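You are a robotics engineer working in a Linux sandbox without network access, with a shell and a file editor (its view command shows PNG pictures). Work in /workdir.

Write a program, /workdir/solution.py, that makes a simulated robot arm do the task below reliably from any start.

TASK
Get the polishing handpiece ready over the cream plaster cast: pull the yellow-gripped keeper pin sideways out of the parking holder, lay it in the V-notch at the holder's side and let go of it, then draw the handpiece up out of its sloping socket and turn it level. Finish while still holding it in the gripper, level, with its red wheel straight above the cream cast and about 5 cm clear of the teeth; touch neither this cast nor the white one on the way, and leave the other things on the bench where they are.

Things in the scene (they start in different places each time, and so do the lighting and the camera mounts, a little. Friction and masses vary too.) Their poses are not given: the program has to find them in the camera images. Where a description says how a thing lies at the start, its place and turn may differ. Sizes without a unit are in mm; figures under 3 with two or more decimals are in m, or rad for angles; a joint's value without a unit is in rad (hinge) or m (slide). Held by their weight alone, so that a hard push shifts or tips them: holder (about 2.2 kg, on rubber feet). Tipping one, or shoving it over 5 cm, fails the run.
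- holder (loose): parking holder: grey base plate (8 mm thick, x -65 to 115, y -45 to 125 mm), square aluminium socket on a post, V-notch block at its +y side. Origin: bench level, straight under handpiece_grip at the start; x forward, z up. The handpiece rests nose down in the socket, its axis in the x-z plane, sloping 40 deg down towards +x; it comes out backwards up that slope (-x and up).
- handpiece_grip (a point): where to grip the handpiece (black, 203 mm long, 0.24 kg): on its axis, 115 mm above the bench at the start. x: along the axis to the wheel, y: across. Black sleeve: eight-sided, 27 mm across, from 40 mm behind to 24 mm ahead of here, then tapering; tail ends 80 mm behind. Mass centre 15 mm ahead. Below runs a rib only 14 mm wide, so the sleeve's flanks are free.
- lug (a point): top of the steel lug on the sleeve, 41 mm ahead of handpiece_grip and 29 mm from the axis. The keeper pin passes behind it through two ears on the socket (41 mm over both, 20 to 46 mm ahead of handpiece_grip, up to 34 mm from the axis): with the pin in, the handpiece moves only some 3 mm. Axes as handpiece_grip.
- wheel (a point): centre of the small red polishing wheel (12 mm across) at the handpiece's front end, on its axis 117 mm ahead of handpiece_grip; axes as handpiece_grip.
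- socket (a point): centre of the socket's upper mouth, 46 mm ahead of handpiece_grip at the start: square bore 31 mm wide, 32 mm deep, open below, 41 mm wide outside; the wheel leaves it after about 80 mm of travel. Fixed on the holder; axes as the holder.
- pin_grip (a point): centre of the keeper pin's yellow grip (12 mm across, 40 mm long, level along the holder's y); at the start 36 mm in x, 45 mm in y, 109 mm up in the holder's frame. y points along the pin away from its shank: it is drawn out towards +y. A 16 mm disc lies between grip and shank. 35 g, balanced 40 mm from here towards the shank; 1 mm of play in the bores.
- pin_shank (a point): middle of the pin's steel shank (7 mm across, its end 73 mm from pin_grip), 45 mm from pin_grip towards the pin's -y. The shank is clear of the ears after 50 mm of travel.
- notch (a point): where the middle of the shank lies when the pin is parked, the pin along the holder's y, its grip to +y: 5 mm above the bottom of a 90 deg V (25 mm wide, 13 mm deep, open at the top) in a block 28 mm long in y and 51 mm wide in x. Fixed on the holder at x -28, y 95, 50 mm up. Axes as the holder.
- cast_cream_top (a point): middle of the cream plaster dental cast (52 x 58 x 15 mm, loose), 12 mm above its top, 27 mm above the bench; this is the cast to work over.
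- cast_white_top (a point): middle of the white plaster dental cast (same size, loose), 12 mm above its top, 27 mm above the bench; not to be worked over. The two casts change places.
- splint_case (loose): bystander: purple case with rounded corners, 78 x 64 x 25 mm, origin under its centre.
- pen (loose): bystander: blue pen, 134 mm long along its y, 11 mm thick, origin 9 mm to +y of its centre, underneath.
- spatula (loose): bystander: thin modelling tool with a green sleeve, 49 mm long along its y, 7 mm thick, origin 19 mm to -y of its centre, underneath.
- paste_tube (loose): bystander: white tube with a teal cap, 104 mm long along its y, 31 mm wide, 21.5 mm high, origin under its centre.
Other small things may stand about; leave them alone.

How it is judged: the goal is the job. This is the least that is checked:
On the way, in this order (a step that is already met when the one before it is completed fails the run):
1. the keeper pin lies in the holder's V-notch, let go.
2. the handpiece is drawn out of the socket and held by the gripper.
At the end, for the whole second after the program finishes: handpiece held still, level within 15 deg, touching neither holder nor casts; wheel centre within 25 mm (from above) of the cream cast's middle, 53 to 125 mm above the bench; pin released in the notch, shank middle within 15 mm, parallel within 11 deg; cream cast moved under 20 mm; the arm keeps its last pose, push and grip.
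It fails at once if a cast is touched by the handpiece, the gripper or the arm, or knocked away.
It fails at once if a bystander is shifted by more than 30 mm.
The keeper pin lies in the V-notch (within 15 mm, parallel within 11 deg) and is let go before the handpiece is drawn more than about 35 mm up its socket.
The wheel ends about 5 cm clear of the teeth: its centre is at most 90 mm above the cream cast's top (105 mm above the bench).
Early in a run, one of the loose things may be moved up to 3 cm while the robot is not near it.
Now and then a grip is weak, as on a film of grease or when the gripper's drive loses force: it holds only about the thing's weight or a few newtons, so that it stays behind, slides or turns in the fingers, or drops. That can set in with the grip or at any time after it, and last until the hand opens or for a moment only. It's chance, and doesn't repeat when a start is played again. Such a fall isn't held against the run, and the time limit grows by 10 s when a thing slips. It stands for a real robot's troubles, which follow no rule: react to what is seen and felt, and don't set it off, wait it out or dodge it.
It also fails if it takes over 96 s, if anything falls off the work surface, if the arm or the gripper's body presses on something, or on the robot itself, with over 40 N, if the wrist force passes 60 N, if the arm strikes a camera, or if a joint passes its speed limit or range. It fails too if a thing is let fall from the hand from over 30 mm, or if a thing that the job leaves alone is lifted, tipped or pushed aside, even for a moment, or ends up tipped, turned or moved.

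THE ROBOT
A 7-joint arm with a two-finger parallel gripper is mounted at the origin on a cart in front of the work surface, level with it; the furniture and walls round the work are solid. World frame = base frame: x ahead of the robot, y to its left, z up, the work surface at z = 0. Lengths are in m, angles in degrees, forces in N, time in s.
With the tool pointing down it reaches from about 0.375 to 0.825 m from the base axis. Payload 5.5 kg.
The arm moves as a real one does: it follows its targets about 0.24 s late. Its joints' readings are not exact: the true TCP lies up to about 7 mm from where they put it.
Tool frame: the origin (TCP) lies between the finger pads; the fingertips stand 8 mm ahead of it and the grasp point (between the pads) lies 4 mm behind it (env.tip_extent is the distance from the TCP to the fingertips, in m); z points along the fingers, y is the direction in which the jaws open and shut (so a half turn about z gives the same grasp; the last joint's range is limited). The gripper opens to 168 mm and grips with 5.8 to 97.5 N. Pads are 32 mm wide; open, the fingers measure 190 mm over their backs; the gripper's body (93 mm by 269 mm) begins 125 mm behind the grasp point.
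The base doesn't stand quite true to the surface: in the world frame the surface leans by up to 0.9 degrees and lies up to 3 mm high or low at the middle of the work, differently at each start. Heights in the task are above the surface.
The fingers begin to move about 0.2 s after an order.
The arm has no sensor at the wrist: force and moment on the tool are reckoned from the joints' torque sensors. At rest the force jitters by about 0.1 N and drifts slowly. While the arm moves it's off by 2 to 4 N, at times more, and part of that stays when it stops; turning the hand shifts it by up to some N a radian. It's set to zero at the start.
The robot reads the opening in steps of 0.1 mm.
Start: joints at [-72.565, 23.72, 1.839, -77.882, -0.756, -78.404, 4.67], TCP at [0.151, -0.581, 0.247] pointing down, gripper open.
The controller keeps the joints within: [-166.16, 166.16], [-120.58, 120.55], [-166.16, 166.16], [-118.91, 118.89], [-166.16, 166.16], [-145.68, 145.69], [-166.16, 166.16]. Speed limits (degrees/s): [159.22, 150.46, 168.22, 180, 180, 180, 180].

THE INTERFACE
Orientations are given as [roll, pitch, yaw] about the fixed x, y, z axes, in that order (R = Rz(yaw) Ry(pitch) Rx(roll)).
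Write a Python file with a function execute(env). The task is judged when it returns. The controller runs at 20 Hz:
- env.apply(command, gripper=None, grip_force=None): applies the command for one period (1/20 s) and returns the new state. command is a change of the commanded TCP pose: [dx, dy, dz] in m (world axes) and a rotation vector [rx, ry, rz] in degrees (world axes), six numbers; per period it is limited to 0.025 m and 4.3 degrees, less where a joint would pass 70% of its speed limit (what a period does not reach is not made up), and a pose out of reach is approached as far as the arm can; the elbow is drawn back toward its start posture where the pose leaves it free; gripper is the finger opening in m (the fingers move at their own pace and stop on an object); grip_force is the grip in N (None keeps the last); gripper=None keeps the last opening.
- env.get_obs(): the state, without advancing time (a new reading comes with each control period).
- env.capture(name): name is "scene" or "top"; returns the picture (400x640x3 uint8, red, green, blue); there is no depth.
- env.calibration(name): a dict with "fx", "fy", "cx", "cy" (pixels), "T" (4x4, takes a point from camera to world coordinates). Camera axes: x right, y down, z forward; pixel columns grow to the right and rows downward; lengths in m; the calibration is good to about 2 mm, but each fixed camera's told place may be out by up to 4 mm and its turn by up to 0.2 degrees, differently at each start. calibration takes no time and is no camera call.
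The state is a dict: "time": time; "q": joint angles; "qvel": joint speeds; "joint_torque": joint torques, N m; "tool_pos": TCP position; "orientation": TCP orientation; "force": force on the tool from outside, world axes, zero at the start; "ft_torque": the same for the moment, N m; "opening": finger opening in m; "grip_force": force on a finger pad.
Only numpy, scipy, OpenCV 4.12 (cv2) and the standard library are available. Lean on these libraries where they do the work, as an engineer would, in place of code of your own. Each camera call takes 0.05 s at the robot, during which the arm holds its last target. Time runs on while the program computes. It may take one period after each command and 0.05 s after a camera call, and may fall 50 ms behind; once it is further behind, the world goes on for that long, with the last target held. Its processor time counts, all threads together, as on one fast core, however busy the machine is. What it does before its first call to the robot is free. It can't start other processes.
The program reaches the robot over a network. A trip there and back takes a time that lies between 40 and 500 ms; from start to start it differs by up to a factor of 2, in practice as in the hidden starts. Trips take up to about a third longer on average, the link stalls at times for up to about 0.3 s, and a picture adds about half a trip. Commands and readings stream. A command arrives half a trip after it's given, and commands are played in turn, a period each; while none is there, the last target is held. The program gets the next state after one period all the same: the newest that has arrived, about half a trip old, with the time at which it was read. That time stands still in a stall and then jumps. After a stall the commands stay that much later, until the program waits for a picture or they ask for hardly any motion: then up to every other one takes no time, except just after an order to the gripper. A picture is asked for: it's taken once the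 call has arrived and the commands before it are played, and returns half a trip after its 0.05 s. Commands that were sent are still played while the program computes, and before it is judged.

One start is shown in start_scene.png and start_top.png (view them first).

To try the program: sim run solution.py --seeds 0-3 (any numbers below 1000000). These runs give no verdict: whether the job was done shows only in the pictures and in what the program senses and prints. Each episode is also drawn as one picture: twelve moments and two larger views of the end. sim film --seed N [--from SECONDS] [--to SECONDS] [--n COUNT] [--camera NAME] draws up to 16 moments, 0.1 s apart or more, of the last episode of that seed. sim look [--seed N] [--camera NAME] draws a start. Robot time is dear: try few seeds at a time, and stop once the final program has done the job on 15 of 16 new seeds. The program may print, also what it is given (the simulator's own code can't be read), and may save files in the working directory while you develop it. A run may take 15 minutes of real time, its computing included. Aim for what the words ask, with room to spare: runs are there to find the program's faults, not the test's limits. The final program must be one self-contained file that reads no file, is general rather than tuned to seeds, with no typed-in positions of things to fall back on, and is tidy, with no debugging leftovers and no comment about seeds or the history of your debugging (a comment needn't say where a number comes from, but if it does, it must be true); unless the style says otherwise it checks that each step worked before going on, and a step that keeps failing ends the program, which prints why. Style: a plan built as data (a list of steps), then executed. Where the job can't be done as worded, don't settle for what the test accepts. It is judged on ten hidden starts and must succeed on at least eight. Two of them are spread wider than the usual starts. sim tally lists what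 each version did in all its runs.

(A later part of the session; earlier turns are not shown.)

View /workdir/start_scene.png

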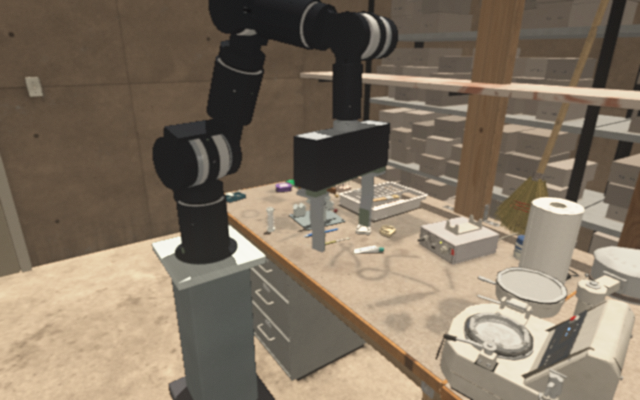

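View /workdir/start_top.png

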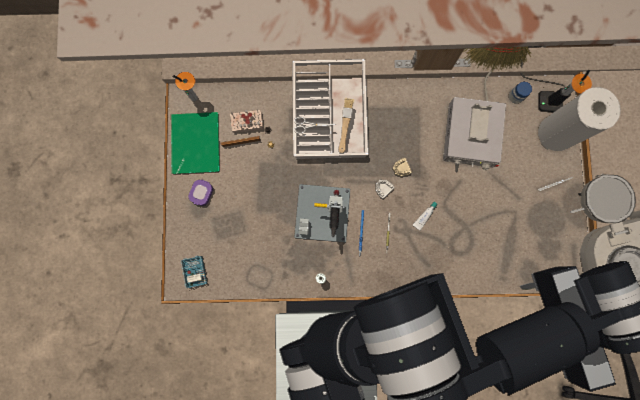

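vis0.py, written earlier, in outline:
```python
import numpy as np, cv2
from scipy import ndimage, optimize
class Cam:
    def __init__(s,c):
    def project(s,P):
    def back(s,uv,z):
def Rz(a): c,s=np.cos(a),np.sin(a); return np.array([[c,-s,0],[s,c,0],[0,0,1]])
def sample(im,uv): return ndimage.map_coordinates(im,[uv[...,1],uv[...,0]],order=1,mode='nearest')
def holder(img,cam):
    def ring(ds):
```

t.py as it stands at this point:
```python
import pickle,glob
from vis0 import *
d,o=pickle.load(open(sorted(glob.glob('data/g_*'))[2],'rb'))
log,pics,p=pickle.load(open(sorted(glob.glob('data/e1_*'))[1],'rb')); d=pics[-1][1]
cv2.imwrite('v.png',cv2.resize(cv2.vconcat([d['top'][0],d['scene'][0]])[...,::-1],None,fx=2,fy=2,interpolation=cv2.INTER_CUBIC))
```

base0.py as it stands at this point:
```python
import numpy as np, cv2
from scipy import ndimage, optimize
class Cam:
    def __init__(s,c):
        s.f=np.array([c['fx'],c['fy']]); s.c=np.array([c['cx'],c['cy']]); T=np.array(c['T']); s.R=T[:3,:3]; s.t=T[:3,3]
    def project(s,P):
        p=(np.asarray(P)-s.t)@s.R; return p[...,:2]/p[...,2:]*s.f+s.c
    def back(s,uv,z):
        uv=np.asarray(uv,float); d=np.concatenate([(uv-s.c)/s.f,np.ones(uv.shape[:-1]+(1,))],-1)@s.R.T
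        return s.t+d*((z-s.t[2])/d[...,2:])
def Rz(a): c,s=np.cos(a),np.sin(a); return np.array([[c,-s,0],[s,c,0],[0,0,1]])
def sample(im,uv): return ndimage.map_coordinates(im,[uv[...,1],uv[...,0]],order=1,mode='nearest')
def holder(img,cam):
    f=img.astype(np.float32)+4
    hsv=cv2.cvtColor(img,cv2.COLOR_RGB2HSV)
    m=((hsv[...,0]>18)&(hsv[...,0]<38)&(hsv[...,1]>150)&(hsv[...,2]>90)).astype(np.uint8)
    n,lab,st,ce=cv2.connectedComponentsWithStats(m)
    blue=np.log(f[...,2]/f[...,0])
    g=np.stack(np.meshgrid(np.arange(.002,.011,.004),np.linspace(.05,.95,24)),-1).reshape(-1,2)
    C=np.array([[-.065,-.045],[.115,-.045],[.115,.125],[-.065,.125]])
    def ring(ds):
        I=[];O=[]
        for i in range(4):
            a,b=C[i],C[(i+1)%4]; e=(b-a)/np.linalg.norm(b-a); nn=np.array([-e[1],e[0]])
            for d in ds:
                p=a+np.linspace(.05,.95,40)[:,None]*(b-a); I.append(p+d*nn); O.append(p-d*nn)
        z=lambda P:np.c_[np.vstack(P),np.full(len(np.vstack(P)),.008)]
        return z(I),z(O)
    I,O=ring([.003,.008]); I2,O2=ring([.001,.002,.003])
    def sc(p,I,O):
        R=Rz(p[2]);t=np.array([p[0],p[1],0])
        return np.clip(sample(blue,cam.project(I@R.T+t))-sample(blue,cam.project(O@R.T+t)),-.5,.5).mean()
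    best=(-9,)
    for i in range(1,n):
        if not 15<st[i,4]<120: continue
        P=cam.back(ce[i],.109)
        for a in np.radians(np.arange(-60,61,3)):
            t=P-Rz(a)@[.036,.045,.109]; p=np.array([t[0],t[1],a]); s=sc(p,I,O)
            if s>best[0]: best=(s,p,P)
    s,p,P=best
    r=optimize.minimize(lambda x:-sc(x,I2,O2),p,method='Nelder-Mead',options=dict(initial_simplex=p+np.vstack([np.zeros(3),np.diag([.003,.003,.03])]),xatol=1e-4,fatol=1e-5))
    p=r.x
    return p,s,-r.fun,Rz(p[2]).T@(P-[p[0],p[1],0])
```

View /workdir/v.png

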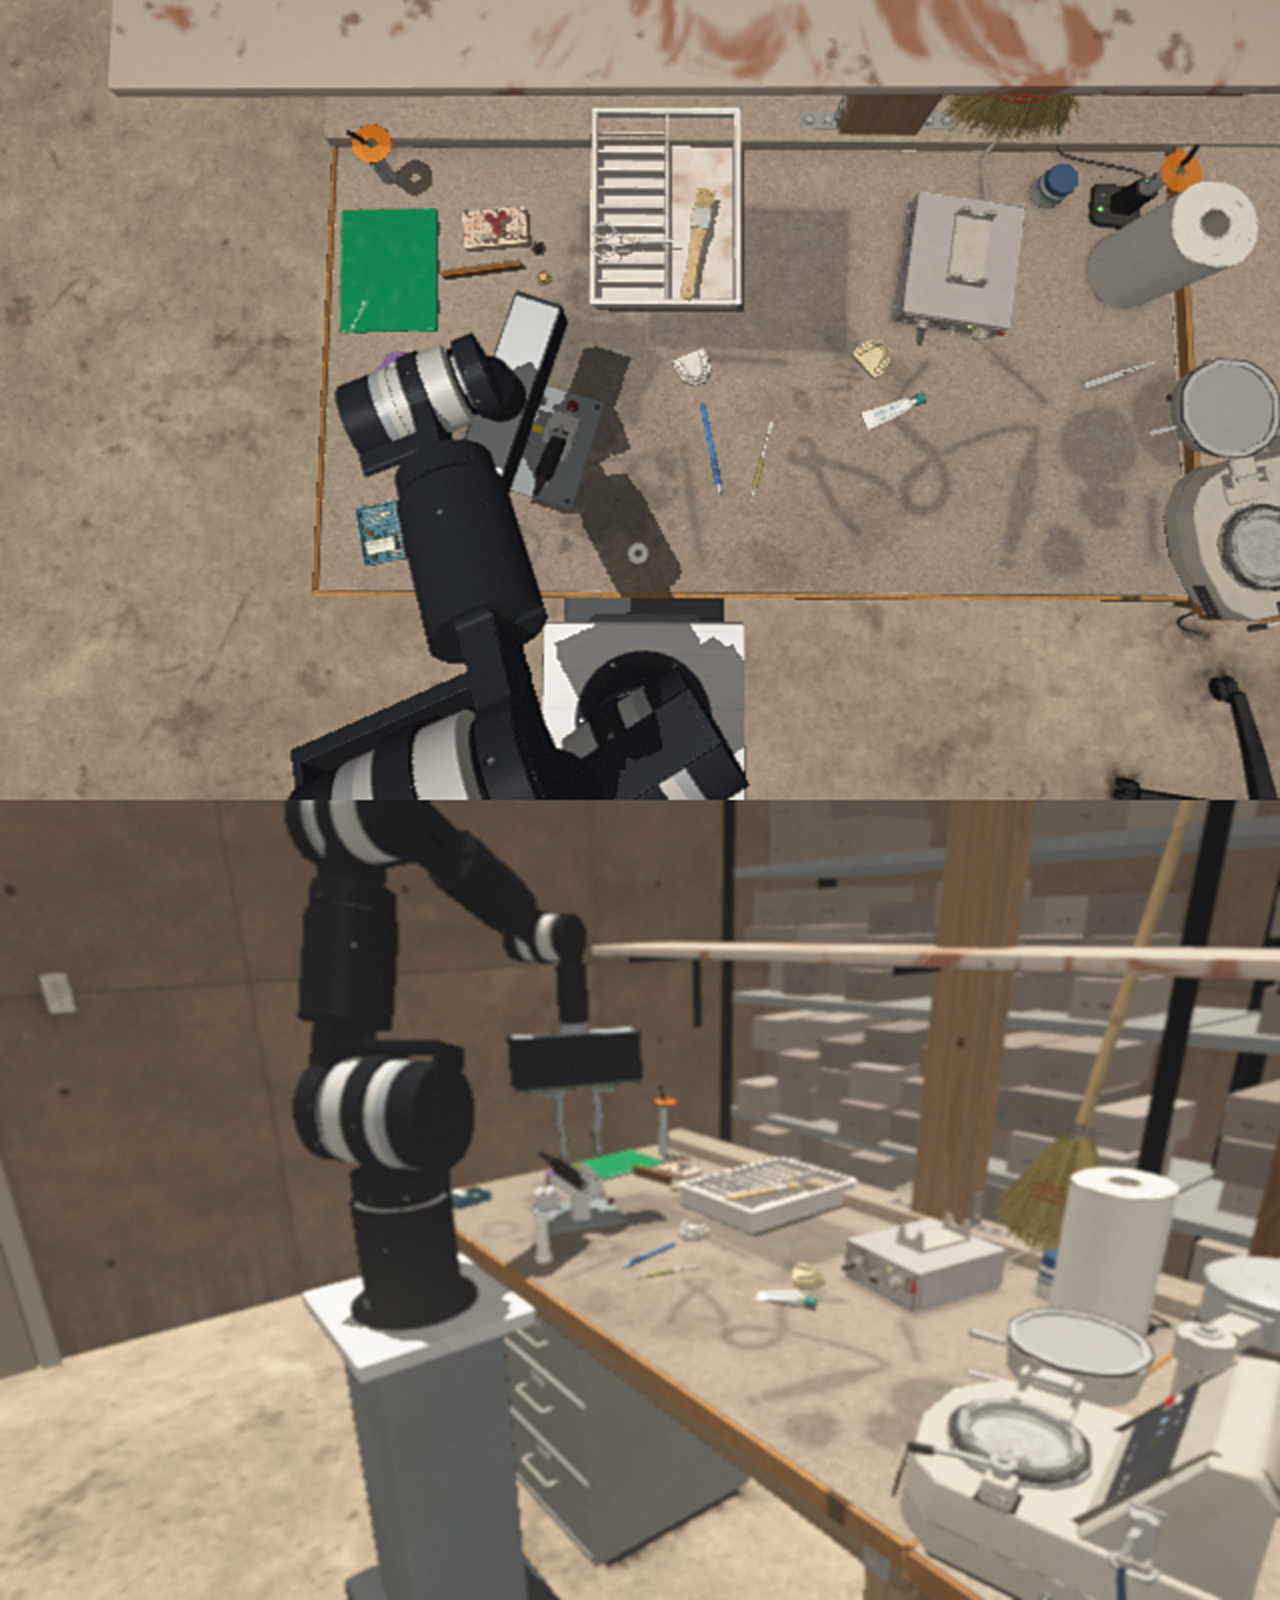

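```bash
cd /workdir; cat > box.py <<'E'
import pickle,glob,itertools,sys
from vis0 import *
from scipy.spatial.transform import Rotation as Rot
def edges(D,R,t,cam):
    """points, and a point further to the dark side, on the edges of the box"""
    hx,hy,z0,z1,rim,cx=D
    eye=R.inv().apply(cam.t-t); P=[];Q=[]
    sides=[(np.array([1,0,0]),hx,np.array([0,1,0]),hy),(np.array([-1,0,0]),hx,np.array([0,1,0]),hy),(np.array([0,1,0]),hy,np.array([1,0,0]),hx),(np.array([0,-1,0]),hy,np.array([1,0,0]),hx)]
    Z=np.array([0,0,1.]); C=np.array([cx,0,0])
    face=lambda n,h:(eye@n-h)/np.linalg.norm(eye)
    for n,h,e,l in sides:
        u=np.linspace(-.9,.9,40 if e[1] else 12)[:,None]
        if -(eye[2]-z1)/np.linalg.norm(eye)>.2 or face(n,h)>.1:
            p=C+n*(h-rim)+e*l*u+Z*z1; P.append((p,e,n*1.0 if eye[2]<z1-.2 else Z))
        if face(n,h)>.1:
            P.append((C+n*h+e*l*u+Z*z0,e,-Z))
            for s in(1,-1):
                if face(s*e,l)<-.02: P.append((C+n*h+s*e*l+Z*(z0+(z1-z0)*np.linspace(.1,.9,14)[:,None]),Z,-s*e))
    UV=[];N=[]
    for p,e,d in P:
        W=R.apply(p)+t; uv=cam.project(W); tv=cam.project(W+R.apply(e)*.001)-uv; tv/=np.linalg.norm(tv,axis=1)[:,None]
        nv=np.c_[-tv[:,1],tv[:,0]]; nv*=np.sign(((cam.project(W+R.apply(d)*.001)-uv)*nv).sum(1))[:,None]
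        UV.append(uv);N.append(nv)
    return np.vstack(UV),np.vstack(N)
def measure(g,uv,N,w):
    s=np.arange(-w,w+.01,.25); pr=sample(g,uv[:,None]+N[:,None]*s[:,None]); 
    pts=uv[:,None]+N[:,None]*s[:,None]
    a=sample(g,pts-N[:,None]*.7); b=sample(g,pts+N[:,None]*.7)
    gr=(a-b)*(sample(g,pts+N[:,None]*1.2)<np.maximum(60,.75*a)); k=gr.argmax(1); m=gr.max(1)
    wt=np.clip(gr-.6*m[:,None],0,None)*(np.abs(s-s[k][:,None])<1.3); off=(wt*s).sum(1)/(wt.sum(1)+1e-9)
    return uv+N*off[:,None],(m>12)&(k>0)&(k<len(s)-1)
if __name__=='__main__':
    data=[]
    for si,f in enumerate(sorted(glob.glob('data/e1_*'))):
        log,pics,p=pickle.load(open(f,'rb'))
        for tag,d,o in pics[1:]:
            for ci,n in enumerate(('top','scene')):
                data.append((si*2+ci,d[n][0].astype(float).mean(2),Cam(d[n][1]),Rot.from_euler('xyz',o['orientation'],degrees=True),o['tool_pos'],d[n][0]))
    K=max(d[0] for d in data)+1
    x=np.r_[.031,.126,-.148,-.255,.002,0,np.zeros(3*K)]
    for w in (5,4,3,2,2):
        M=[measure(g,*edges(x[:6],R,t+x[6+3*k:9+3*k],cam),w) for k,g,cam,R,t,_ in data]
        def res(y):
            r=[y[6:]/.004*.5]
            for (k,g,cam,R,t,_),(m,ok) in zip(data,M):
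                uv,N=edges(y[:6],R,t+y[6+3*k:9+3*k],cam)
                r.append(((uv-m)*N).sum(1)[ok] if len(uv)==len(m) else np.zeros(ok.sum()))
            return np.concatenate(r)
        r=optimize.least_squares(res,x,loss='cauchy',f_scale=.4,x_scale=.001,diff_step=None,max_nfev=8); x=r.x; print((x*1000).round(1),np.median(np.abs(r.fun)))
    ims=[]
    for (k,g,cam,R,t,img),(m,ok) in zip(data,M):
        uv,N=edges(x[:6],R,t+x[6+3*k:9+3*k],cam); c=np.round(uv.mean(0))
        im=cv2.resize(cv2.getRectSubPix(img,(121,121),tuple(c))[...,::-1],None,fx=4,fy=4,interpolation=cv2.INTER_CUBIC)
        for q in uv: cv2.circle(im,tuple(((q-c+60.5)*4).astype(int)),1,(0,0,255),-1)
        for q in m[ok]: cv2.circle(im,tuple(((q-c+60.5)*4).astype(int)),1,(0,255,0),-1)
        ims.append(im)
    ims=[ims[i] for i in (0,6,8,12,1,7,9,13,14,20,22,26,15,21,23,27)]
    cv2.imwrite('v.png',cv2.vconcat([cv2.hconcat(ims[i:i+4]) for i in range(0,16,4)]))
E
time python3 box.py
```

View /workdir/v.png

```text
[ 3.050e+01  1.327e+02 -1.508e+02 -2.531e+02  2.400e+00 -2.000e-01
 -1.200e+00  3.000e-01 -1.250e+01  6.800e+00  2.500e+00 -3.200e+00
  3.300e+00 -3.000e+00 -9.000e+00  5.700e+00 -2.200e+00  2.000e-01] 0.2880011971086406
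[ 3.050e+01  1.331e+02 -1.507e+02 -2.532e+02  2.300e+00 -1.000e-01
 -1.000e+00  1.000e+00 -1.460e+01  7.900e+00  4.300e+00 -3.700e+00
  3.400e+00 -2.900e+00 -1.040e+01  7.100e+00 -1.000e-01 -3.000e-01] 0.2793794862231822
[ 3.050e+01  1.331e+02 -1.506e+02 -2.532e+02  2.300e+00 -1.000e-01
 -1.100e+00  1.000e+00 -1.460e+01  8.100e+00  4.500e+00 -3.700e+00
  3.400e+00 -2.900e+00 -1.040e+01  7.200e+00 -0.000e+00 -3.000e-01] 0.2711939327145921
[ 3.050e+01  1.331e+02 -1.506e+02 -2.531e+02  2.200e+00 -1.000e-01
 -1.100e+00  1.100e+00 -1.440e+01  8.100e+00  4.500e+00 -3.600e+00
  3.300e+00 -2.900e+00 -1.040e+01  7.200e+00  1.000e-01 -2.000e-01] 0.2618659417083309
[ 3.050e+01  1.331e+02 -1.506e+02 -2.531e+02  2.200e+00 -1.000e-01
 -1.100e+00  1.100e+00 -1.430e+01  8.000e+00  4.500e+00 -3.600e+00
  3.300e+00 -2.900e+00 -1.030e+01  7.200e+00  1.000e-01 -2.000e-01] 0.26067388308366846

real	0m50.622s
user	0m59.292s
sys	0m0.872s
```

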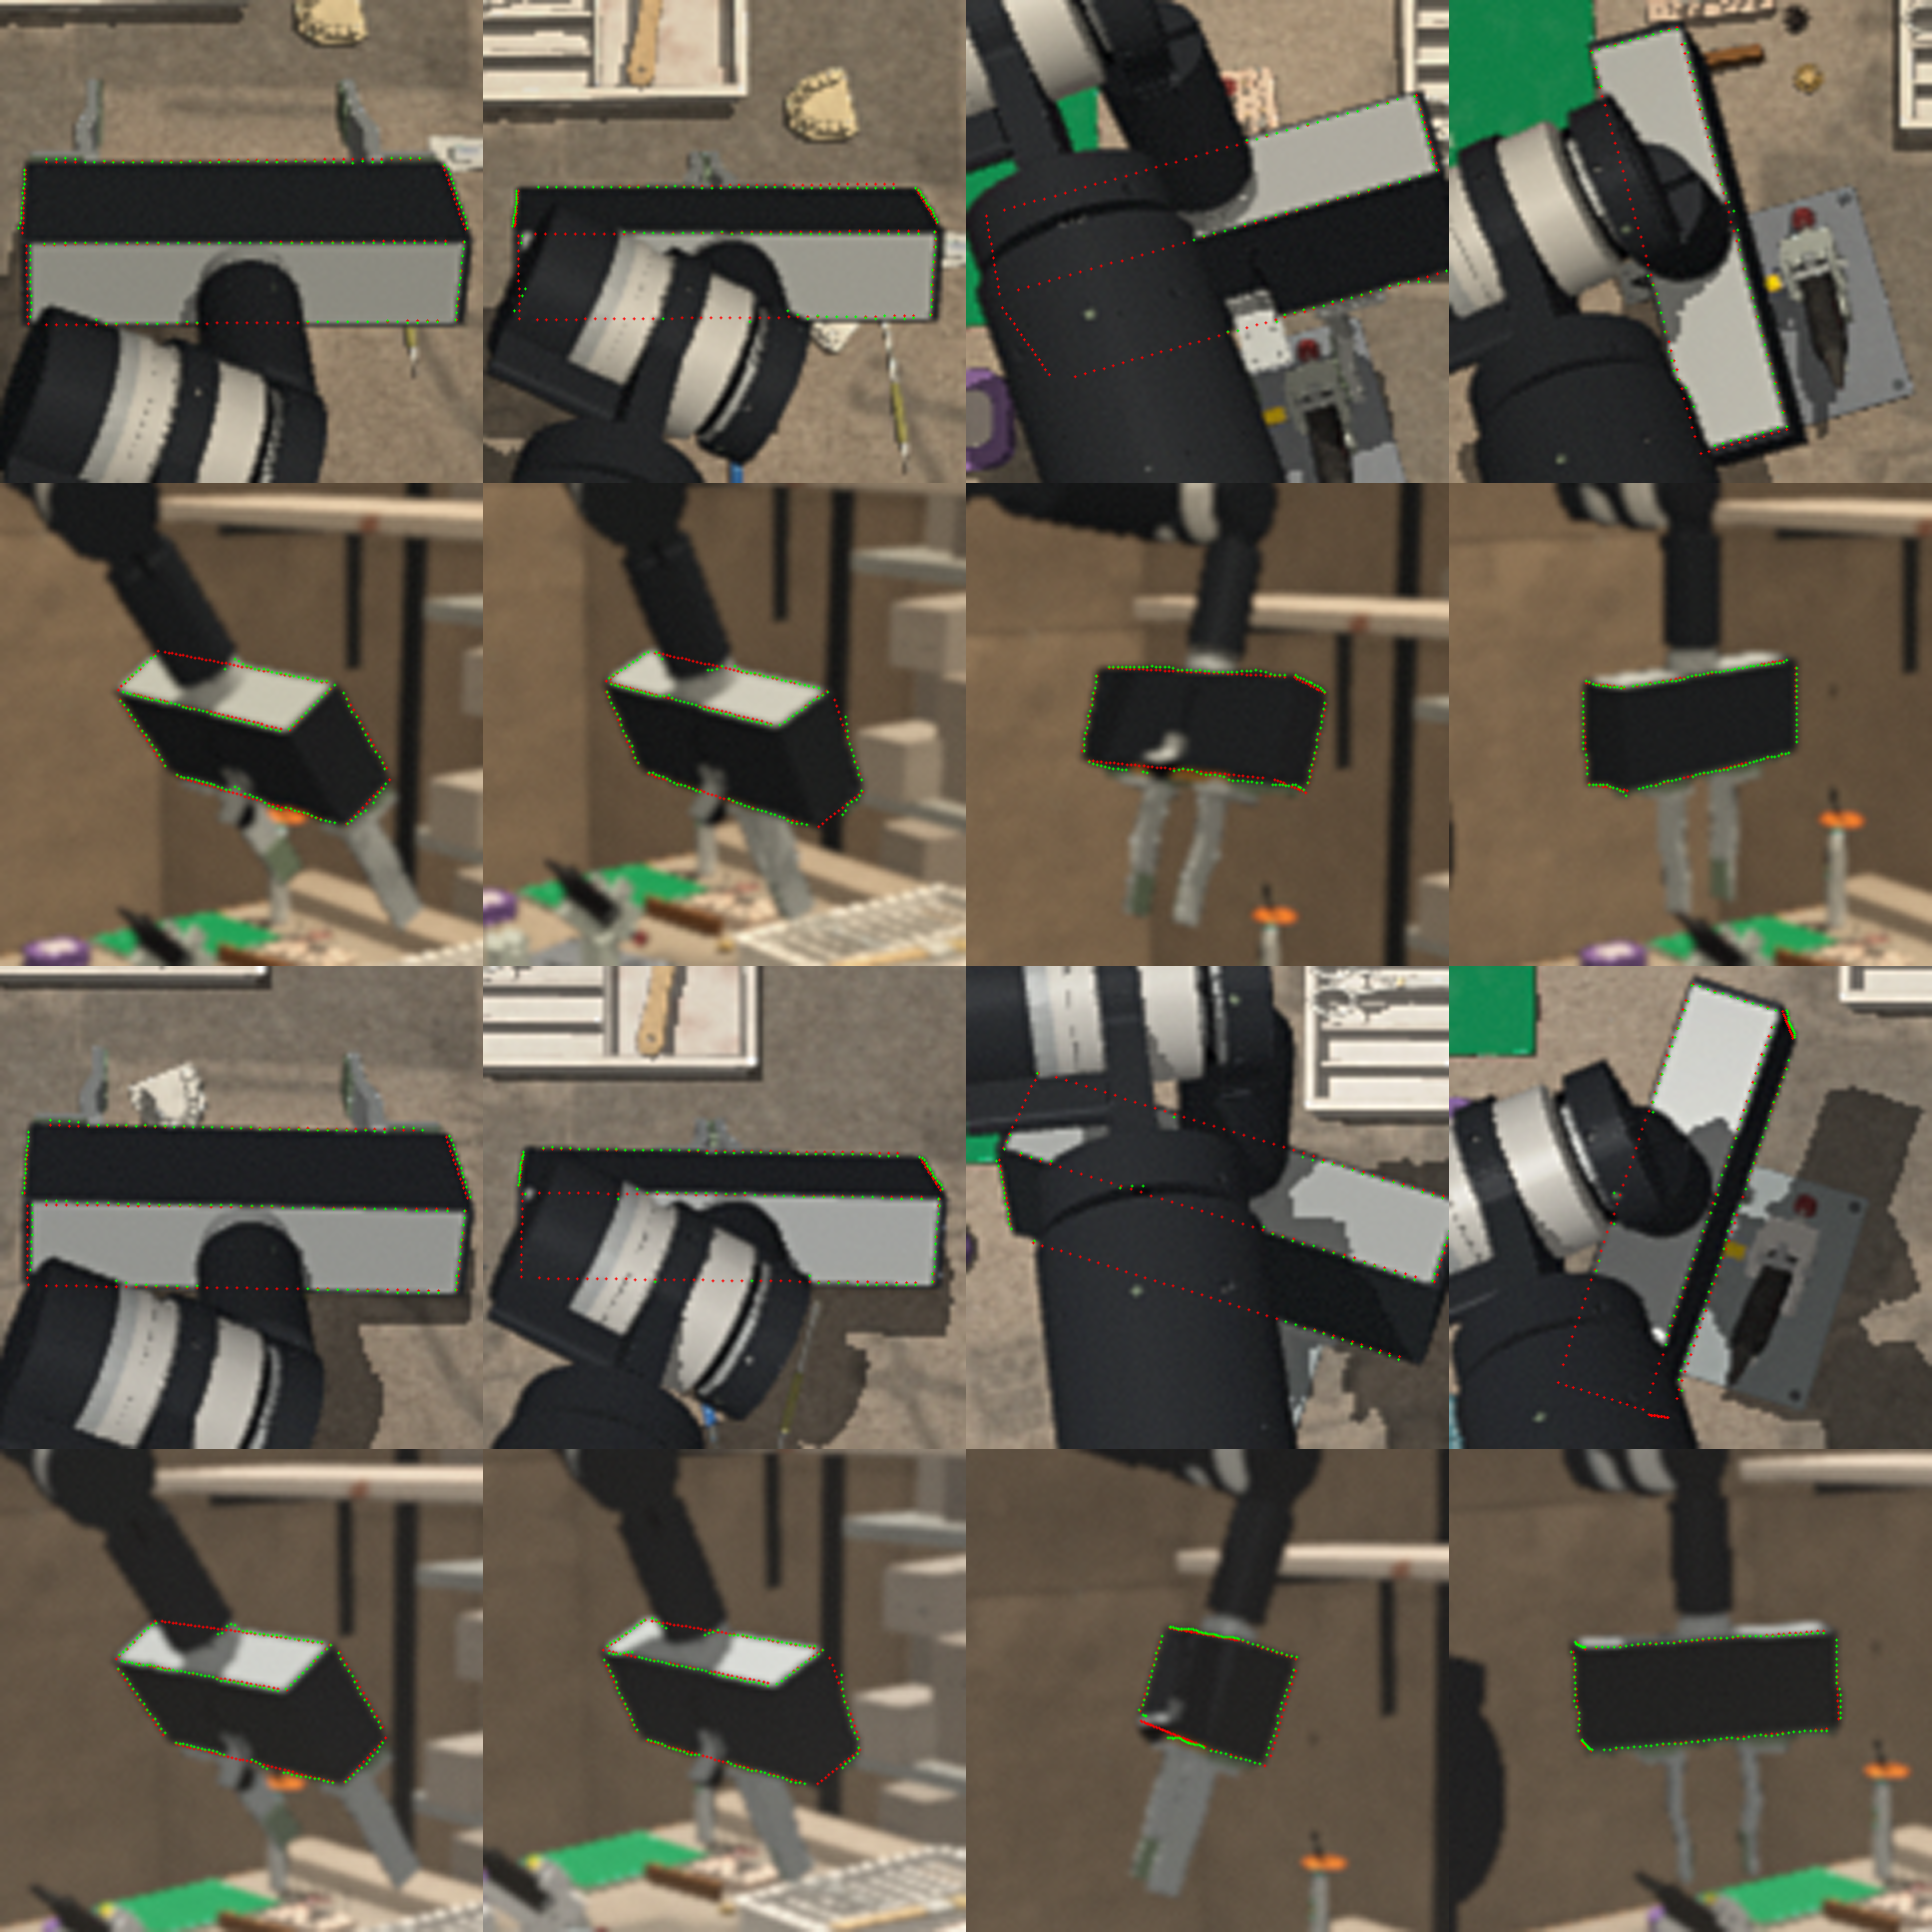

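```bash
cd /workdir; cat > solution.py <<'E'
"""Park the keeper pin, draw the polishing handpiece and hold it level over the cream cast.

All positions are kept in the frame of the arm's own readings: each camera is shifted until it
sees the gripper's body where the joints put it, which cancels most of the error of both.
"""
import cv2
import numpy as np
from scipy import ndimage, optimize
from scipy.spatial.transform import Rotation

PERIOD = 0.05
UP = np.array([0.0, 0.0, 1.0])

# Holder, in its own frame.
PLATE = np.array([[-0.065, -0.045], [0.115, -0.045], [0.115, 0.125], [-0.065, 0.125]])
PLATE_TOP = 0.008
SLOPE = 40.0
SEAT = np.array([0.0, 0.0, 0.115])
SOCKET_AXIS = np.array([np.cos(np.radians(SLOPE)), 0.0, -np.sin(np.radians(SLOPE))])
PIN_HOME = np.array([0.036, 0.045, 0.109])
PIN_PARKED = np.array([-0.028, 0.140, 0.050])

# Things.
PIN_THICKNESS = 0.012
SLEEVE_THICKNESS = 0.027
WHEEL_AHEAD = 0.117
CAST_HEIGHT = 0.015
WHEEL_HEIGHT = CAST_HEIGHT + 0.050 + 0.008

# Robot: the gripper's black body in the tool frame, and the room the wrist has.
BODY_HALF = np.array([0.0305, 0.1335])
BODY_LID_HALF = np.array([0.0286, 0.1320])
BODY_BOTTOM, BODY_TOP = -0.1506, -0.2532
SHOULDER = np.array([0.0, 0.0, 0.335])
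WRIST_TO_TCP = 0.4364
WRIST_NEAREST = 0.46
WRIST_MAX_X = 0.665
TRAVEL_HEIGHT = 0.22


class Trouble(Exception):
    """A step did not work."""


def unit(v):
    return v / np.linalg.norm(v, axis=-1, keepdims=True)


def turn(yaw):
    return Rotation.from_euler("z", yaw, degrees=True)


def attitude(yaw, lean):
    """Tool pointing down with its x along `yaw`; a positive lean tips its x downward."""
    return Rotation.from_euler("ZYX", [yaw, lean, 180.0], degrees=True)


def azimuth(v):
    return np.degrees(np.arctan2(v[1], v[0]))


class Holder:
    def __init__(self, x, y, z, yaw):
        self.origin, self.yaw = np.array([x, y, z]), yaw
        self.axes = turn(yaw).as_matrix()

    def world(self, p):
        return np.asarray(p) @ self.axes.T + self.origin

    def local(self, p):
        return (np.asarray(p) - self.origin) @ self.axes


# ---------------------------------------------------------------- seeing

class View:
    """One picture with the camera that took it."""

    def __init__(self, image, calibration, shift):
        self.image = image
        self.focal = np.array([calibration["fx"], calibration["fy"]])
        self.centre = np.array([calibration["cx"], calibration["cy"]])
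        pose = np.asarray(calibration["T"])
        self.axes, self.eye = pose[:3, :3], pose[:3, 3] + shift
        red, green, blue = cv2.split(image.astype(np.float32) + 4.0)
        self.grey = (red + green + blue) / 3.0
        self.blueness = np.log(blue / red)
        self.redness = np.log(red / np.maximum(green, blue))
        self.yellowness = np.log(np.minimum(red, green) / (blue + 10.0))

    def project(self, points):
        p = (np.asarray(points) - self.eye) @ self.axes
        return p[..., :2] / p[..., 2:] * self.focal + self.centre

    def ray(self, pixels):
        xy = (np.asarray(pixels, float) - self.centre) / self.focal
        return unit(np.concatenate([xy, np.ones_like(xy[..., :1])], -1) @ self.axes.T)

    def at_height(self, pixels, z):
        ray = self.ray(pixels)
        return self.eye + ray * ((z - self.eye[2]) / ray[..., 2:])

    def read(self, layer, points):
        return sample(layer, self.project(points))


def sample(layer, pixels):
    return ndimage.map_coordinates(layer, [pixels[..., 1], pixels[..., 0]], order=1, mode="nearest")


def climb(score, start, steps):
    """Local maximum of `score` near `start`."""
    steps = np.asarray(steps, float)
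    simplex = np.vstack([np.zeros(len(steps)), np.eye(len(steps))])
    fit = optimize.minimize(lambda u: -score(start + u * steps), simplex[0], method="Nelder-Mead",
                            options=dict(initial_simplex=simplex, xatol=0.04, fatol=1e-3, maxfev=150))
    return start + fit.x * steps, -fit.fun


def grid(*axes):
    return np.stack(np.meshgrid(*axes, indexing="ij"), -1).reshape(-1, len(axes))


def blobs(mask, smallest, largest):
    """Pixel lists of the mask's connected patches whose size lies in the given range."""
    count, labels, stats, _ = cv2.connectedComponentsWithStats(mask.astype(np.uint8))
    found = []
    for label in range(1, count):
        left, top, width, height, area = stats[label]
        if smallest <= area <= largest:
            rows, columns = np.nonzero(labels[top:top + height, left:left + width] == label)
            found.append(np.c_[columns + left, rows + top])
    return found


def body_edges(view, position, rotation):
    """Pixels on the visible outline of the gripper's body, and normals toward its black side."""
    eye = rotation.inv().apply(view.eye - position)
    lid_seen = (BODY_TOP - eye[2]) / np.linalg.norm(eye) > 0.3
    x, y, z = np.eye(3)

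    def facing(normal):
        return (eye @ normal - np.abs(normal[:2]) @ BODY_HALF) / np.linalg.norm(eye)

    edges = []
    for normal, along in ((x, y), (-x, y), (y, x), (-y, x)):
        run = normal + along * np.linspace(-0.88, 0.88, 36 if along[1] else 18)[:, None]
        if lid_seen:
            edges.append((run * [*BODY_LID_HALF, 0] + z * BODY_TOP, along, normal))
        elif facing(normal) > 0.2:
            edges.append((run * [*BODY_HALF, 0] + z * BODY_TOP, along, z))
            edges.append((run * [*BODY_HALF, 0] + z * BODY_BOTTOM, along, -z))
        if not lid_seen and facing(normal) > 0:
            heights = np.linspace(BODY_BOTTOM, BODY_TOP, 20)[2:-2, None]
            edges += [((normal + end) * [*BODY_HALF, 0] + z * heights, z, -end - normal)
                      for end in (along, -along) if facing(end) <= 0]
    pixels, normals = [], []
    for points, along, darker in edges:
        points = rotation.apply(points) + position
        here = view.project(points)
        tangent = unit(view.project(points + 0.001 * rotation.apply(along)) - here)
        step = view.project(points + 0.001 * rotation.apply(darker)) - here
        pixels.append(here)
        normals.append(unit(step - tangent * np.sum(step * tangent, 1, keepdims=True)))
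    return np.vstack(pixels), np.vstack(normals)


def camera_shift(view, position, rotation):
    """How far to move the camera so that it sees the gripper's body at the given tool pose."""
    pixels, normals = body_edges(view, position, rotation)

    def contrast(offsets):
        here = pixels + np.asarray(offsets)[..., None, :]
        light, dark = sample(view.grey, here - 0.7 * normals), sample(view.grey, here + 0.7 * normals)
        return np.clip((light - dark) / (light + dark + 20.0), 0.0, None).mean(-1)

    offsets = grid(*[np.arange(-7, 7.1, 0.7)] * 2)
    offset, quality = climb(contrast, offsets[np.argmax(contrast(offsets))], [0.4, 0.4])
    if quality < 0.06:
        raise Trouble("the gripper's body can't be made out")
    body = position + rotation.apply([0.0, 0.0, BODY_TOP])
    return body - view.eye - view.ray(view.project(body) + offset) * np.linalg.norm(body - view.eye)


def plate_rim(depths):
    """Pairs of points just inside and just outside the edge of the holder's plate."""
    inside, outside = [], []
    for a, b in zip(PLATE, np.roll(PLATE, -1, 0)):
        edge = a + np.linspace(0.05, 0.95, 40)[:, None] * (b - a)
        inward = unit(b - a)[::-1] * [-1, 1]
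        inside += [edge + d * inward for d in depths]
        outside += [edge - d * inward for d in depths]
    rim = np.array([np.vstack(inside), np.vstack(outside)])
    return np.concatenate([rim, np.full_like(rim[..., :1], PLATE_TOP)], -1)


def yellow_patches(top):
    return blobs(top.yellowness > 0.75, 15, 130)


def find_holder(top, bench, last=None):
    """Fit the plate's outline, starting from the pin in its ears or from the last known pose."""
    def contrast(pose, rim):
        inside, outside = top.read(top.blueness, Holder(*pose[:2], bench, pose[2]).world(rim))
        return np.clip(inside - outside, -0.5, 0.5).mean()

    guesses = [] if last is None else [np.array([*last.origin[:2], last.yaw])]
    for patch in yellow_patches(top):
        ends = top.at_height(patch, bench + PIN_HOME[2])
        across = azimuth(np.linalg.svd(ends - ends.mean(0), full_matrices=False)[2][0])
        for yaw in across % 180 - 90 + np.arange(-12, 13, 3):
            guesses.append(np.array([*(ends.mean(0) - turn(yaw).apply(PIN_HOME))[:2], yaw]))
    if guesses:
        wide, fine = plate_rim([0.003, 0.008]), plate_rim([0.001, 0.002, 0.003])
        pose = max(guesses, key=lambda g: contrast(g, wide))
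        pose, _ = climb(lambda p: contrast(p, wide), pose, [0.004, 0.004, 2.0])
        pose, quality = climb(lambda p: contrast(p, fine), pose, [0.002, 0.002, 1.0])
        if quality > 0.09:
            return Holder(*pose[:2], bench, pose[2])
    raise Trouble("the holder is not in sight")


def find_wheel(view, near, radius):
    """Pixel of the red wheel within `radius` pixels of the point `near`, or None."""
    pixels = grid(*[np.arange(-radius, radius + 1)] * 2) + np.round(view.project(near))
    red = sample(view.redness, pixels)
    if red.max() < 0.4:
        return None
    close = np.linalg.norm(pixels - pixels[np.argmax(red)], axis=1) < 6
    return np.average(pixels, 0, close * np.clip(red - 0.6 * red.max(), 0, None))


def crossing(top, top_pixel, scene, scene_pixel):
    """The point on the top camera's ray that lies nearest the scene camera's ray."""
    rays = np.c_[top.ray(top_pixel), -scene.ray(scene_pixel)]
    return top.eye + rays[:, 0] * np.linalg.lstsq(rays, scene.eye - top.eye, rcond=None)[0][0]


def find_cream_cast(top, bench):
    """Of the two cast-sized bright patches on the bench, the middle of the yellower one."""
    cell = 0.003
    xs, ys = np.arange(0.25, 0.85, cell), np.arange(-0.6, 0.5, cell)
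    points = grid(xs, ys, [bench + CAST_HEIGHT]).reshape(len(xs), len(ys), 3)
    pixels = top.project(points).astype(np.float32)
    colour = cv2.remap(top.image, pixels, None, cv2.INTER_LINEAR).astype(np.float32) + 4.0
    light = cv2.morphologyEx(colour[..., 1], cv2.MORPH_CLOSE, disc(3))
    solid = cv2.morphologyEx(light, cv2.MORPH_OPEN, disc(12))
    ground = cv2.morphologyEx(light, cv2.MORPH_OPEN, disc(25))
    casts = []
    for patch in blobs(solid > 1.2 * ground, 0.0013 / cell ** 2, 0.0036 / cell ** 2):
        if max(cv2.minAreaRect(patch)[1]) * cell < 0.075:
            inside = (patch[:, 1], patch[:, 0])
            red, green, blue = np.median(colour[inside], 0)
            casts.append((np.median(solid[inside] / ground[inside]), np.log(np.sqrt(red * green) / blue), points[inside].mean(0)))
    return casts


def disc(size):
    return cv2.getStructuringElement(cv2.MORPH_ELLIPSE, (size, size))


# ---------------------------------------------------------------- moving

class Arm:
    """Streams smooth moves and keeps track of the commanded pose (position, yaw, lean)."""

    def __init__(self, env):
        self.env = env
        self.state = env.get_obs()
        self.position, self.rotation = self.reading()
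        self.yaw, self.lean = self.state["orientation"][2], 0.0

    def reading(self):
        return (np.array(self.state["tool_pos"]),
                Rotation.from_euler("xyz", self.state["orientation"], degrees=True))

    def tick(self, command=np.zeros(6), **gripper):
        self.state = self.env.apply(command, **gripper)

    def wait(self, seconds):
        for _ in range(round(seconds / PERIOD)):
            self.tick()

    def move(self, position, yaw=None, lean=None, speed=0.25, swing=False):
        """Move in a straight line or, with `swing`, on an arc round the base."""
        def polar(p):
            return [np.hypot(p[0], p[1]), np.arctan2(p[1], p[0]), p[2]] if swing else p

        yaw, lean = self.yaw if yaw is None else yaw, self.lean if lean is None else lean
        start, end = np.r_[polar(self.position), self.yaw, self.lean], np.r_[polar(position), yaw, lean]
        seconds = max(np.linalg.norm(position - self.position) / speed, abs(yaw - self.yaw) / 55.0,
                      abs(lean - self.lean) / 30.0, 0.4)
        for u in np.linspace(0, np.pi, int(seconds / PERIOD) + 2)[1:]:
            a, b, z, self.yaw, self.lean = start + (end - start) * (1 - np.cos(u)) / 2
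            point = np.array([a * np.cos(b), a * np.sin(b), z] if swing else [a, b, z])
            rotation = attitude(self.yaw, self.lean)
            self.tick(np.r_[point - self.position, (rotation * self.rotation.inv()).as_rotvec(degrees=True)])
            self.position, self.rotation = point, rotation

    def settle(self):
        """Wait until the arm has played its commands and stands still."""
        start = self.state["time"]
        track = []
        while self.state["time"] - start < 3.0:
            self.tick()
            now, here = self.state["time"], self.state["tool_pos"]
            track.append((now, here))
            earlier = [p for t, p in track if t <= now - 0.2]
            if earlier and np.linalg.norm(here - earlier[-1]) < 0.0004 and np.abs(self.state["qvel"]).max() < 1.5:
                if np.linalg.norm(here - self.position) < 0.001 or now - start > 1.5:
                    return

    def arrive(self, position, yaw=None, lean=None, **how):
        """Move through free space and make up whatever the controller left out."""
        self.move(position, yaw, lean, **how)
        for _ in range(3):
            self.settle()
            here, rotation = self.reading()
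            if np.linalg.norm(here - position) < 0.001 and (rotation * self.rotation.inv()).magnitude() < 0.005:
                return
            self.position, self.rotation = here, rotation
            self.move(position)
        raise Trouble("the arm does not reach its target")

    def feel(self):
        forces = []
        for _ in range(4):
            self.tick()
            forces.append(self.state["force"])
        return np.mean(forces, 0)

    def fingers(self, opening, force, speed=0.06):
        """Drive the fingers gently toward `opening` and wait until they stop."""
        start = self.state["opening"]
        for width in np.linspace(start, opening, int(abs(opening - start) / speed / PERIOD) + 2)[1:]:
            self.tick(gripper=width, grip_force=force)
        self.wait(1.0)
        return self.state["opening"]


def execute(env):
    arm = Arm(env)
    shift = dict(top=np.zeros(3), scene=np.zeros(3))

    def look(align=False):
        out = []
        for n in ("top", "scene"):
            v = View(env.capture(n), env.calibration(n), shift[n])
            if align:
                d = camera_shift(v, *arm.reading()); shift[n] = shift[n] + d; v.eye = v.eye + d
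                print(n, (shift[n] * 1000).round(1))
            out.append(v)
        return out
    def say(t): print(t, round(arm.state['time'],1), 'open', round(arm.state['opening']*1000,1), 'F', (arm.feel() @ h.axes).round(1), 'err', ((arm.state['tool_pos']-arm.position)@h.axes*1000).round(1), arm.state['q'].round(0), round(arm.state['grip_force'],1))
    top, scene = look()
    h = find_holder(top, 0)
    cast = max(find_cream_cast(top, 0), key=lambda c: c[1])[2]
    arm.tick(gripper=0.04)
    az = azimuth(h.origin) + 32
    lookout = turn(az).apply([0.53, 0, TRAVEL_HEIGHT])
    arm.arrive(lookout, az + 70, swing=True)
    top, scene = look(True)
    h = find_holder(top, 0, h)
    w = h.world(SEAT + WHEEL_AHEAD * SOCKET_AXIS)
    x = crossing(top, find_wheel(top, w, 6), scene, find_wheel(scene, w, 6)); print('wheel', (h.local(x) * 1000).round(1))
    h = find_holder(top, x[2] - w[2], h); say('lookout')
    g = h.world(PIN_HOME + [0, 0.004, -0.008])
    arm.arrive(g + 0.09 * UP, h.yaw + 90)
    e = top.eye
    top, scene = look(True)
    d = (top.eye - e) * [1, 1, 0]; h.origin += d; g += d
    arm.arrive(g, speed=0.1); say('at pin')
    arm.fingers(0, 6); say('closed')
    arm.fingers(0, 15); say('firm')
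    arm.move(g + h.axes[:, 1] * 0.092, speed=0.04); arm.settle(); say('pulled'); look()
    g = h.world(PIN_PARKED + [0, 0.002, -0.005])
    arm.move(g + 0.025 * UP, speed=0.1); arm.move(g, speed=0.03); arm.settle(); say('laid')
    arm.fingers(0.04, 15); say('open')
    arm.move(g + 0.1 * UP); arm.arrive(lookout, az + 70); look(True)
    lean = min(25, np.degrees(np.arcsin((WRIST_MAX_X - h.origin[0]) / WRIST_TO_TCP)))
    z = attitude(h.yaw, lean).apply(UP)
    g = h.world(SEAT) + 0.008 * z
    arm.tick(gripper=0.06)
    arm.arrive(g + 0.11 * UP, h.yaw, lean, swing=True); look()
    arm.arrive(g, speed=0.1); say('at hp')
    arm.fingers(0.015, 6); say('closed')
    arm.fingers(0, 50); say('firm'); look()
    u = h.axes @ SOCKET_AXIS
    arm.move(g - 0.11 * u, speed=0.05); arm.settle(); say('drawn'); look()
    yaw = azimuth(cast) + 65
    r = attitude(yaw, lean - 40)
    end = np.r_[cast[:2], h.origin[2] + WHEEL_HEIGHT] - turn(yaw).apply([WHEEL_AHEAD, 0, 0]) + 0.008 * r.apply(UP)
    arm.move(arm.position + [0.04, 0, 0.05], lean=lean - 20)
    arm.arrive(np.r_[end[:2], TRAVEL_HEIGHT], yaw, lean - 40, swing=True); say('over'); look()
    arm.arrive(end, speed=0.1); say('end'); look()
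E
cat > rec.py <<'E'

import pickle as _pk, os as _os
_execute = execute
class _Rec:
    def __init__(s, env): s.e=env; s.log=[]; s.pics=[]; s.tip_extent=env.tip_extent; s.o=env.get_obs()
    def get_obs(s): return s.e.get_obs()
    def calibration(s,n): return s.e.calibration(n)
    def capture(s,n):
        im=s.e.capture(n); s.pics.append((n,im,s.e.calibration(n),s.o)); return im
    def apply(s,c,**k):
        k=_inject(s,k); s.o=s.e.apply(c,**k); s.log.append((np.array(c),k,s.o)); return s.o
def _inject(s,k): return k
def execute(env):
    r=_Rec(env)
    try: _execute(r)
    finally:
        key='%04d'%(int(abs(env.calibration('top')['T'][0,3])*1e6)%10000); print('key',key)
        _pk.dump((r.log,r.pics),open('/workdir/data/r_%s.pkl'%key,'wb'))
E
cat > t.py <<'E'
import pickle,glob,time
from solution import *
for f in sorted(glob.glob('data/g_*')):
    d,o=pickle.load(open(f,'rb')); t=time.process_time(); v=View(*d['top'],0); h=find_holder(v,0); t1=time.process_time()
    c=find_cream_cast(v,0); print(h.origin.round(4),round(h.yaw,1),len(yellow_patches(v)),round(t1-t,3),round(time.process_time()-t1,3),[(round(float(a),2),round(float(b),2),p[:2].round(2).tolist()) for a,b,p in c])
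for f in sorted(glob.glob('data/e1_*')):
    for tag,d,o in pickle.load(open(f,'rb'))[1][1:]:
        print(tag,[(camera_shift(View(*d[n],0),o['tool_pos'],Rotation.from_euler('xyz',o['orientation'],degrees=True))*1000).round(1) for n in d])
E
python3 t.py
```

```text
[0.4949 0.1514 0.    ] 15.3 1 0.077 0.039 [(1.39, 0.16, [0.48, -0.22]), (1.91, 0.13, [0.54, 0.46]), (1.26, 0.36, [0.66, -0.21]), (1.31, 0.19, [0.82, -0.04])]
[0.4081 0.1429 0.    ] -16.8 3 0.07 0.033 [(1.63, 0.07, [0.55, 0.41]), (1.3, 0.11, [0.57, -0.07]), (1.35, 0.29, [0.58, -0.37]), (1.22, 0.24, [0.79, 0.28]), (1.26, 0.11, [0.82, -0.06]), (1.31, 0.19, [0.83, 0.23])]
[0.5043 0.1312 0.    ] -14.1 1 0.058 0.032 [(1.46, -0.12, [0.3, 0.42]), (1.29, 0.12, [0.53, -0.22]), (1.75, 0.09, [0.55, 0.44]), (1.5, 0.3, [0.63, -0.25]), (1.26, 0.12, [0.73, 0.03]), (1.42, 0.21, [0.75, 0.31])]
[0.5089 0.1307 0.    ] 3.0 5 0.069 0.033 [(1.76, 0.05, [0.55, 0.39]), (1.34, 0.08, [0.56, -0.26]), (1.21, 0.09, [0.73, -0.11]), (1.2, 0.2, [0.79, 0.28]), (1.28, 0.09, [0.8, -0.12]), (1.31, 0.09, [0.81, -0.06])]
[0.5112 0.0588 0.    ] -14.6 1 0.056 0.032 [(1.74, 0.01, [0.51, 0.45]), (1.3, -0.07, [0.56, -0.16]), (1.36, -0.05, [0.69, -0.0]), (1.24, 0.16, [0.78, 0.28]), (1.27, -0.03, [0.79, 0.0]), (1.22, 0.2, [0.84, -0.21])]
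[0.4517 0.0834 0.    ] -7.5 1 0.056 0.033 [(1.21, 0.01, [0.46, 0.14]), (1.87, 0.04, [0.5, 0.46]), (1.33, 0.18, [0.59, -0.28]), (1.25, -0.02, [0.73, 0.03]), (1.31, 0.09, [0.83, -0.05]), (1.23, 0.24, [0.84, -0.19])]
[ 0.4841 -0.0491  0.    ] -4.2 4 0.072 0.032 [(1.79, -0.01, [0.54, 0.44]), (1.27, -0.02, [0.65, -0.24])]
[0.4639 0.0547 0.    ] -9.4 1 0.055 0.038 [(1.22, -0.01, [0.55, 0.07]), (1.81, 0.06, [0.55, 0.47]), (1.32, 0.02, [0.61, -0.17]), (1.28, 0.2, [0.79, 0.28])]
[0.4818 0.2068 0.    ] 9.8 1 0.067 0.036 [(1.88, 0.07, [0.5, 0.43]), (1.24, -0.0, [0.56, -0.34])]
[0.4469 0.1292 0.    ] 9.3 2 0.068 0.037 [(1.49, -0.03, [0.41, 0.18]), (1.88, 0.06, [0.56, 0.45]), (1.28, 0.21, [0.61, -0.42]), (1.21, 0.21, [0.61, -0.37]), (1.33, 0.02, [0.65, -0.2]), (1.23, 0.2, [0.79, 0.27])]
[ 0.4885 -0.0265  0.    ] -12.2 4 0.08 0.042 [(1.66, 0.1, [0.53, 0.45]), (1.42, 0.12, [0.55, -0.25]), (1.67, 0.03, [0.56, -0.04]), (1.33, 0.3, [0.63, -0.23]), (1.41, 0.14, [0.82, -0.04])]
[0.4542 0.1852 0.    ] -16.1 1 0.064 0.037 [(1.89, 0.06, [0.52, 0.41]), (1.53, 0.1, [0.68, -0.13]), (1.59, 0.22, [0.77, 0.28]), (1.22, 0.13, [0.82, -0.13])]
[0.3995 0.2134 0.    ] -11.1 5 0.089 0.04 [(1.22, 0.19, [0.3, -0.42]), (1.85, 0.05, [0.54, 0.47]), (1.43, 0.02, [0.59, -0.14]), (1.3, 0.23, [0.65, -0.25]), (1.21, -0.02, [0.73, 0.01]), (1.34, 0.06, [0.82, -0.04])]
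[0.4331 0.1579 0.    ] -8.3 1 0.068 0.03 [(1.3, -0.01, [0.41, 0.22]), (1.65, 0.06, [0.54, 0.46]), (1.22, 0.09, [0.81, -0.11])]
cal open [array([ 2.1,  1.9, -0. ]), array([-1.5,  1.9,  4.5])]
cal 60 [array([ 2.2,  1.9, -0. ]), array([-2. ,  2.2,  4.1])]
cal shut [array([ 2.2,  1.9, -0. ]), array([-1.9,  2.1,  4.1])]
cal2 [array([ 3.4, -4.3,  0.7]), array([-1. ,  1.7,  4.1])]
hp [array([ 5.1, -1.6,  1. ]), array([-2.5,  2.1,  3.3])]
pin [array([4.4, 3. , 1.3]), array([-4.3,  3.2,  3.4])]
pin2 [array([4.6, 2.9, 1.2]), array([-4.3,  3.2,  3.4])]
cal open [array([-3. ,  0.3, -0.3]), array([-4.1,  3.1,  1.3])]
cal 60 [array([-2.9,  0.2, -0.3]), array([-3.9,  3. ,  1.3])]
cal shut [array([-2.9,  0.2, -0.3]), array([-3.9,  3. ,  1.4])]
cal2 [array([-2. ,  0.4, -0.3]), array([-4.2,  3.4,  0.8])]
hp [array([-1.1,  1. , -0.1]), array([-3.8,  2.6, -0.5])]
pin [array([-0.4,  4.6,  0.7]), array([-5.1,  3.2,  0.4])]
pin2 [array([-0.3,  4.6,  0.7]), array([-5.3,  3.3,  0.5])]
```

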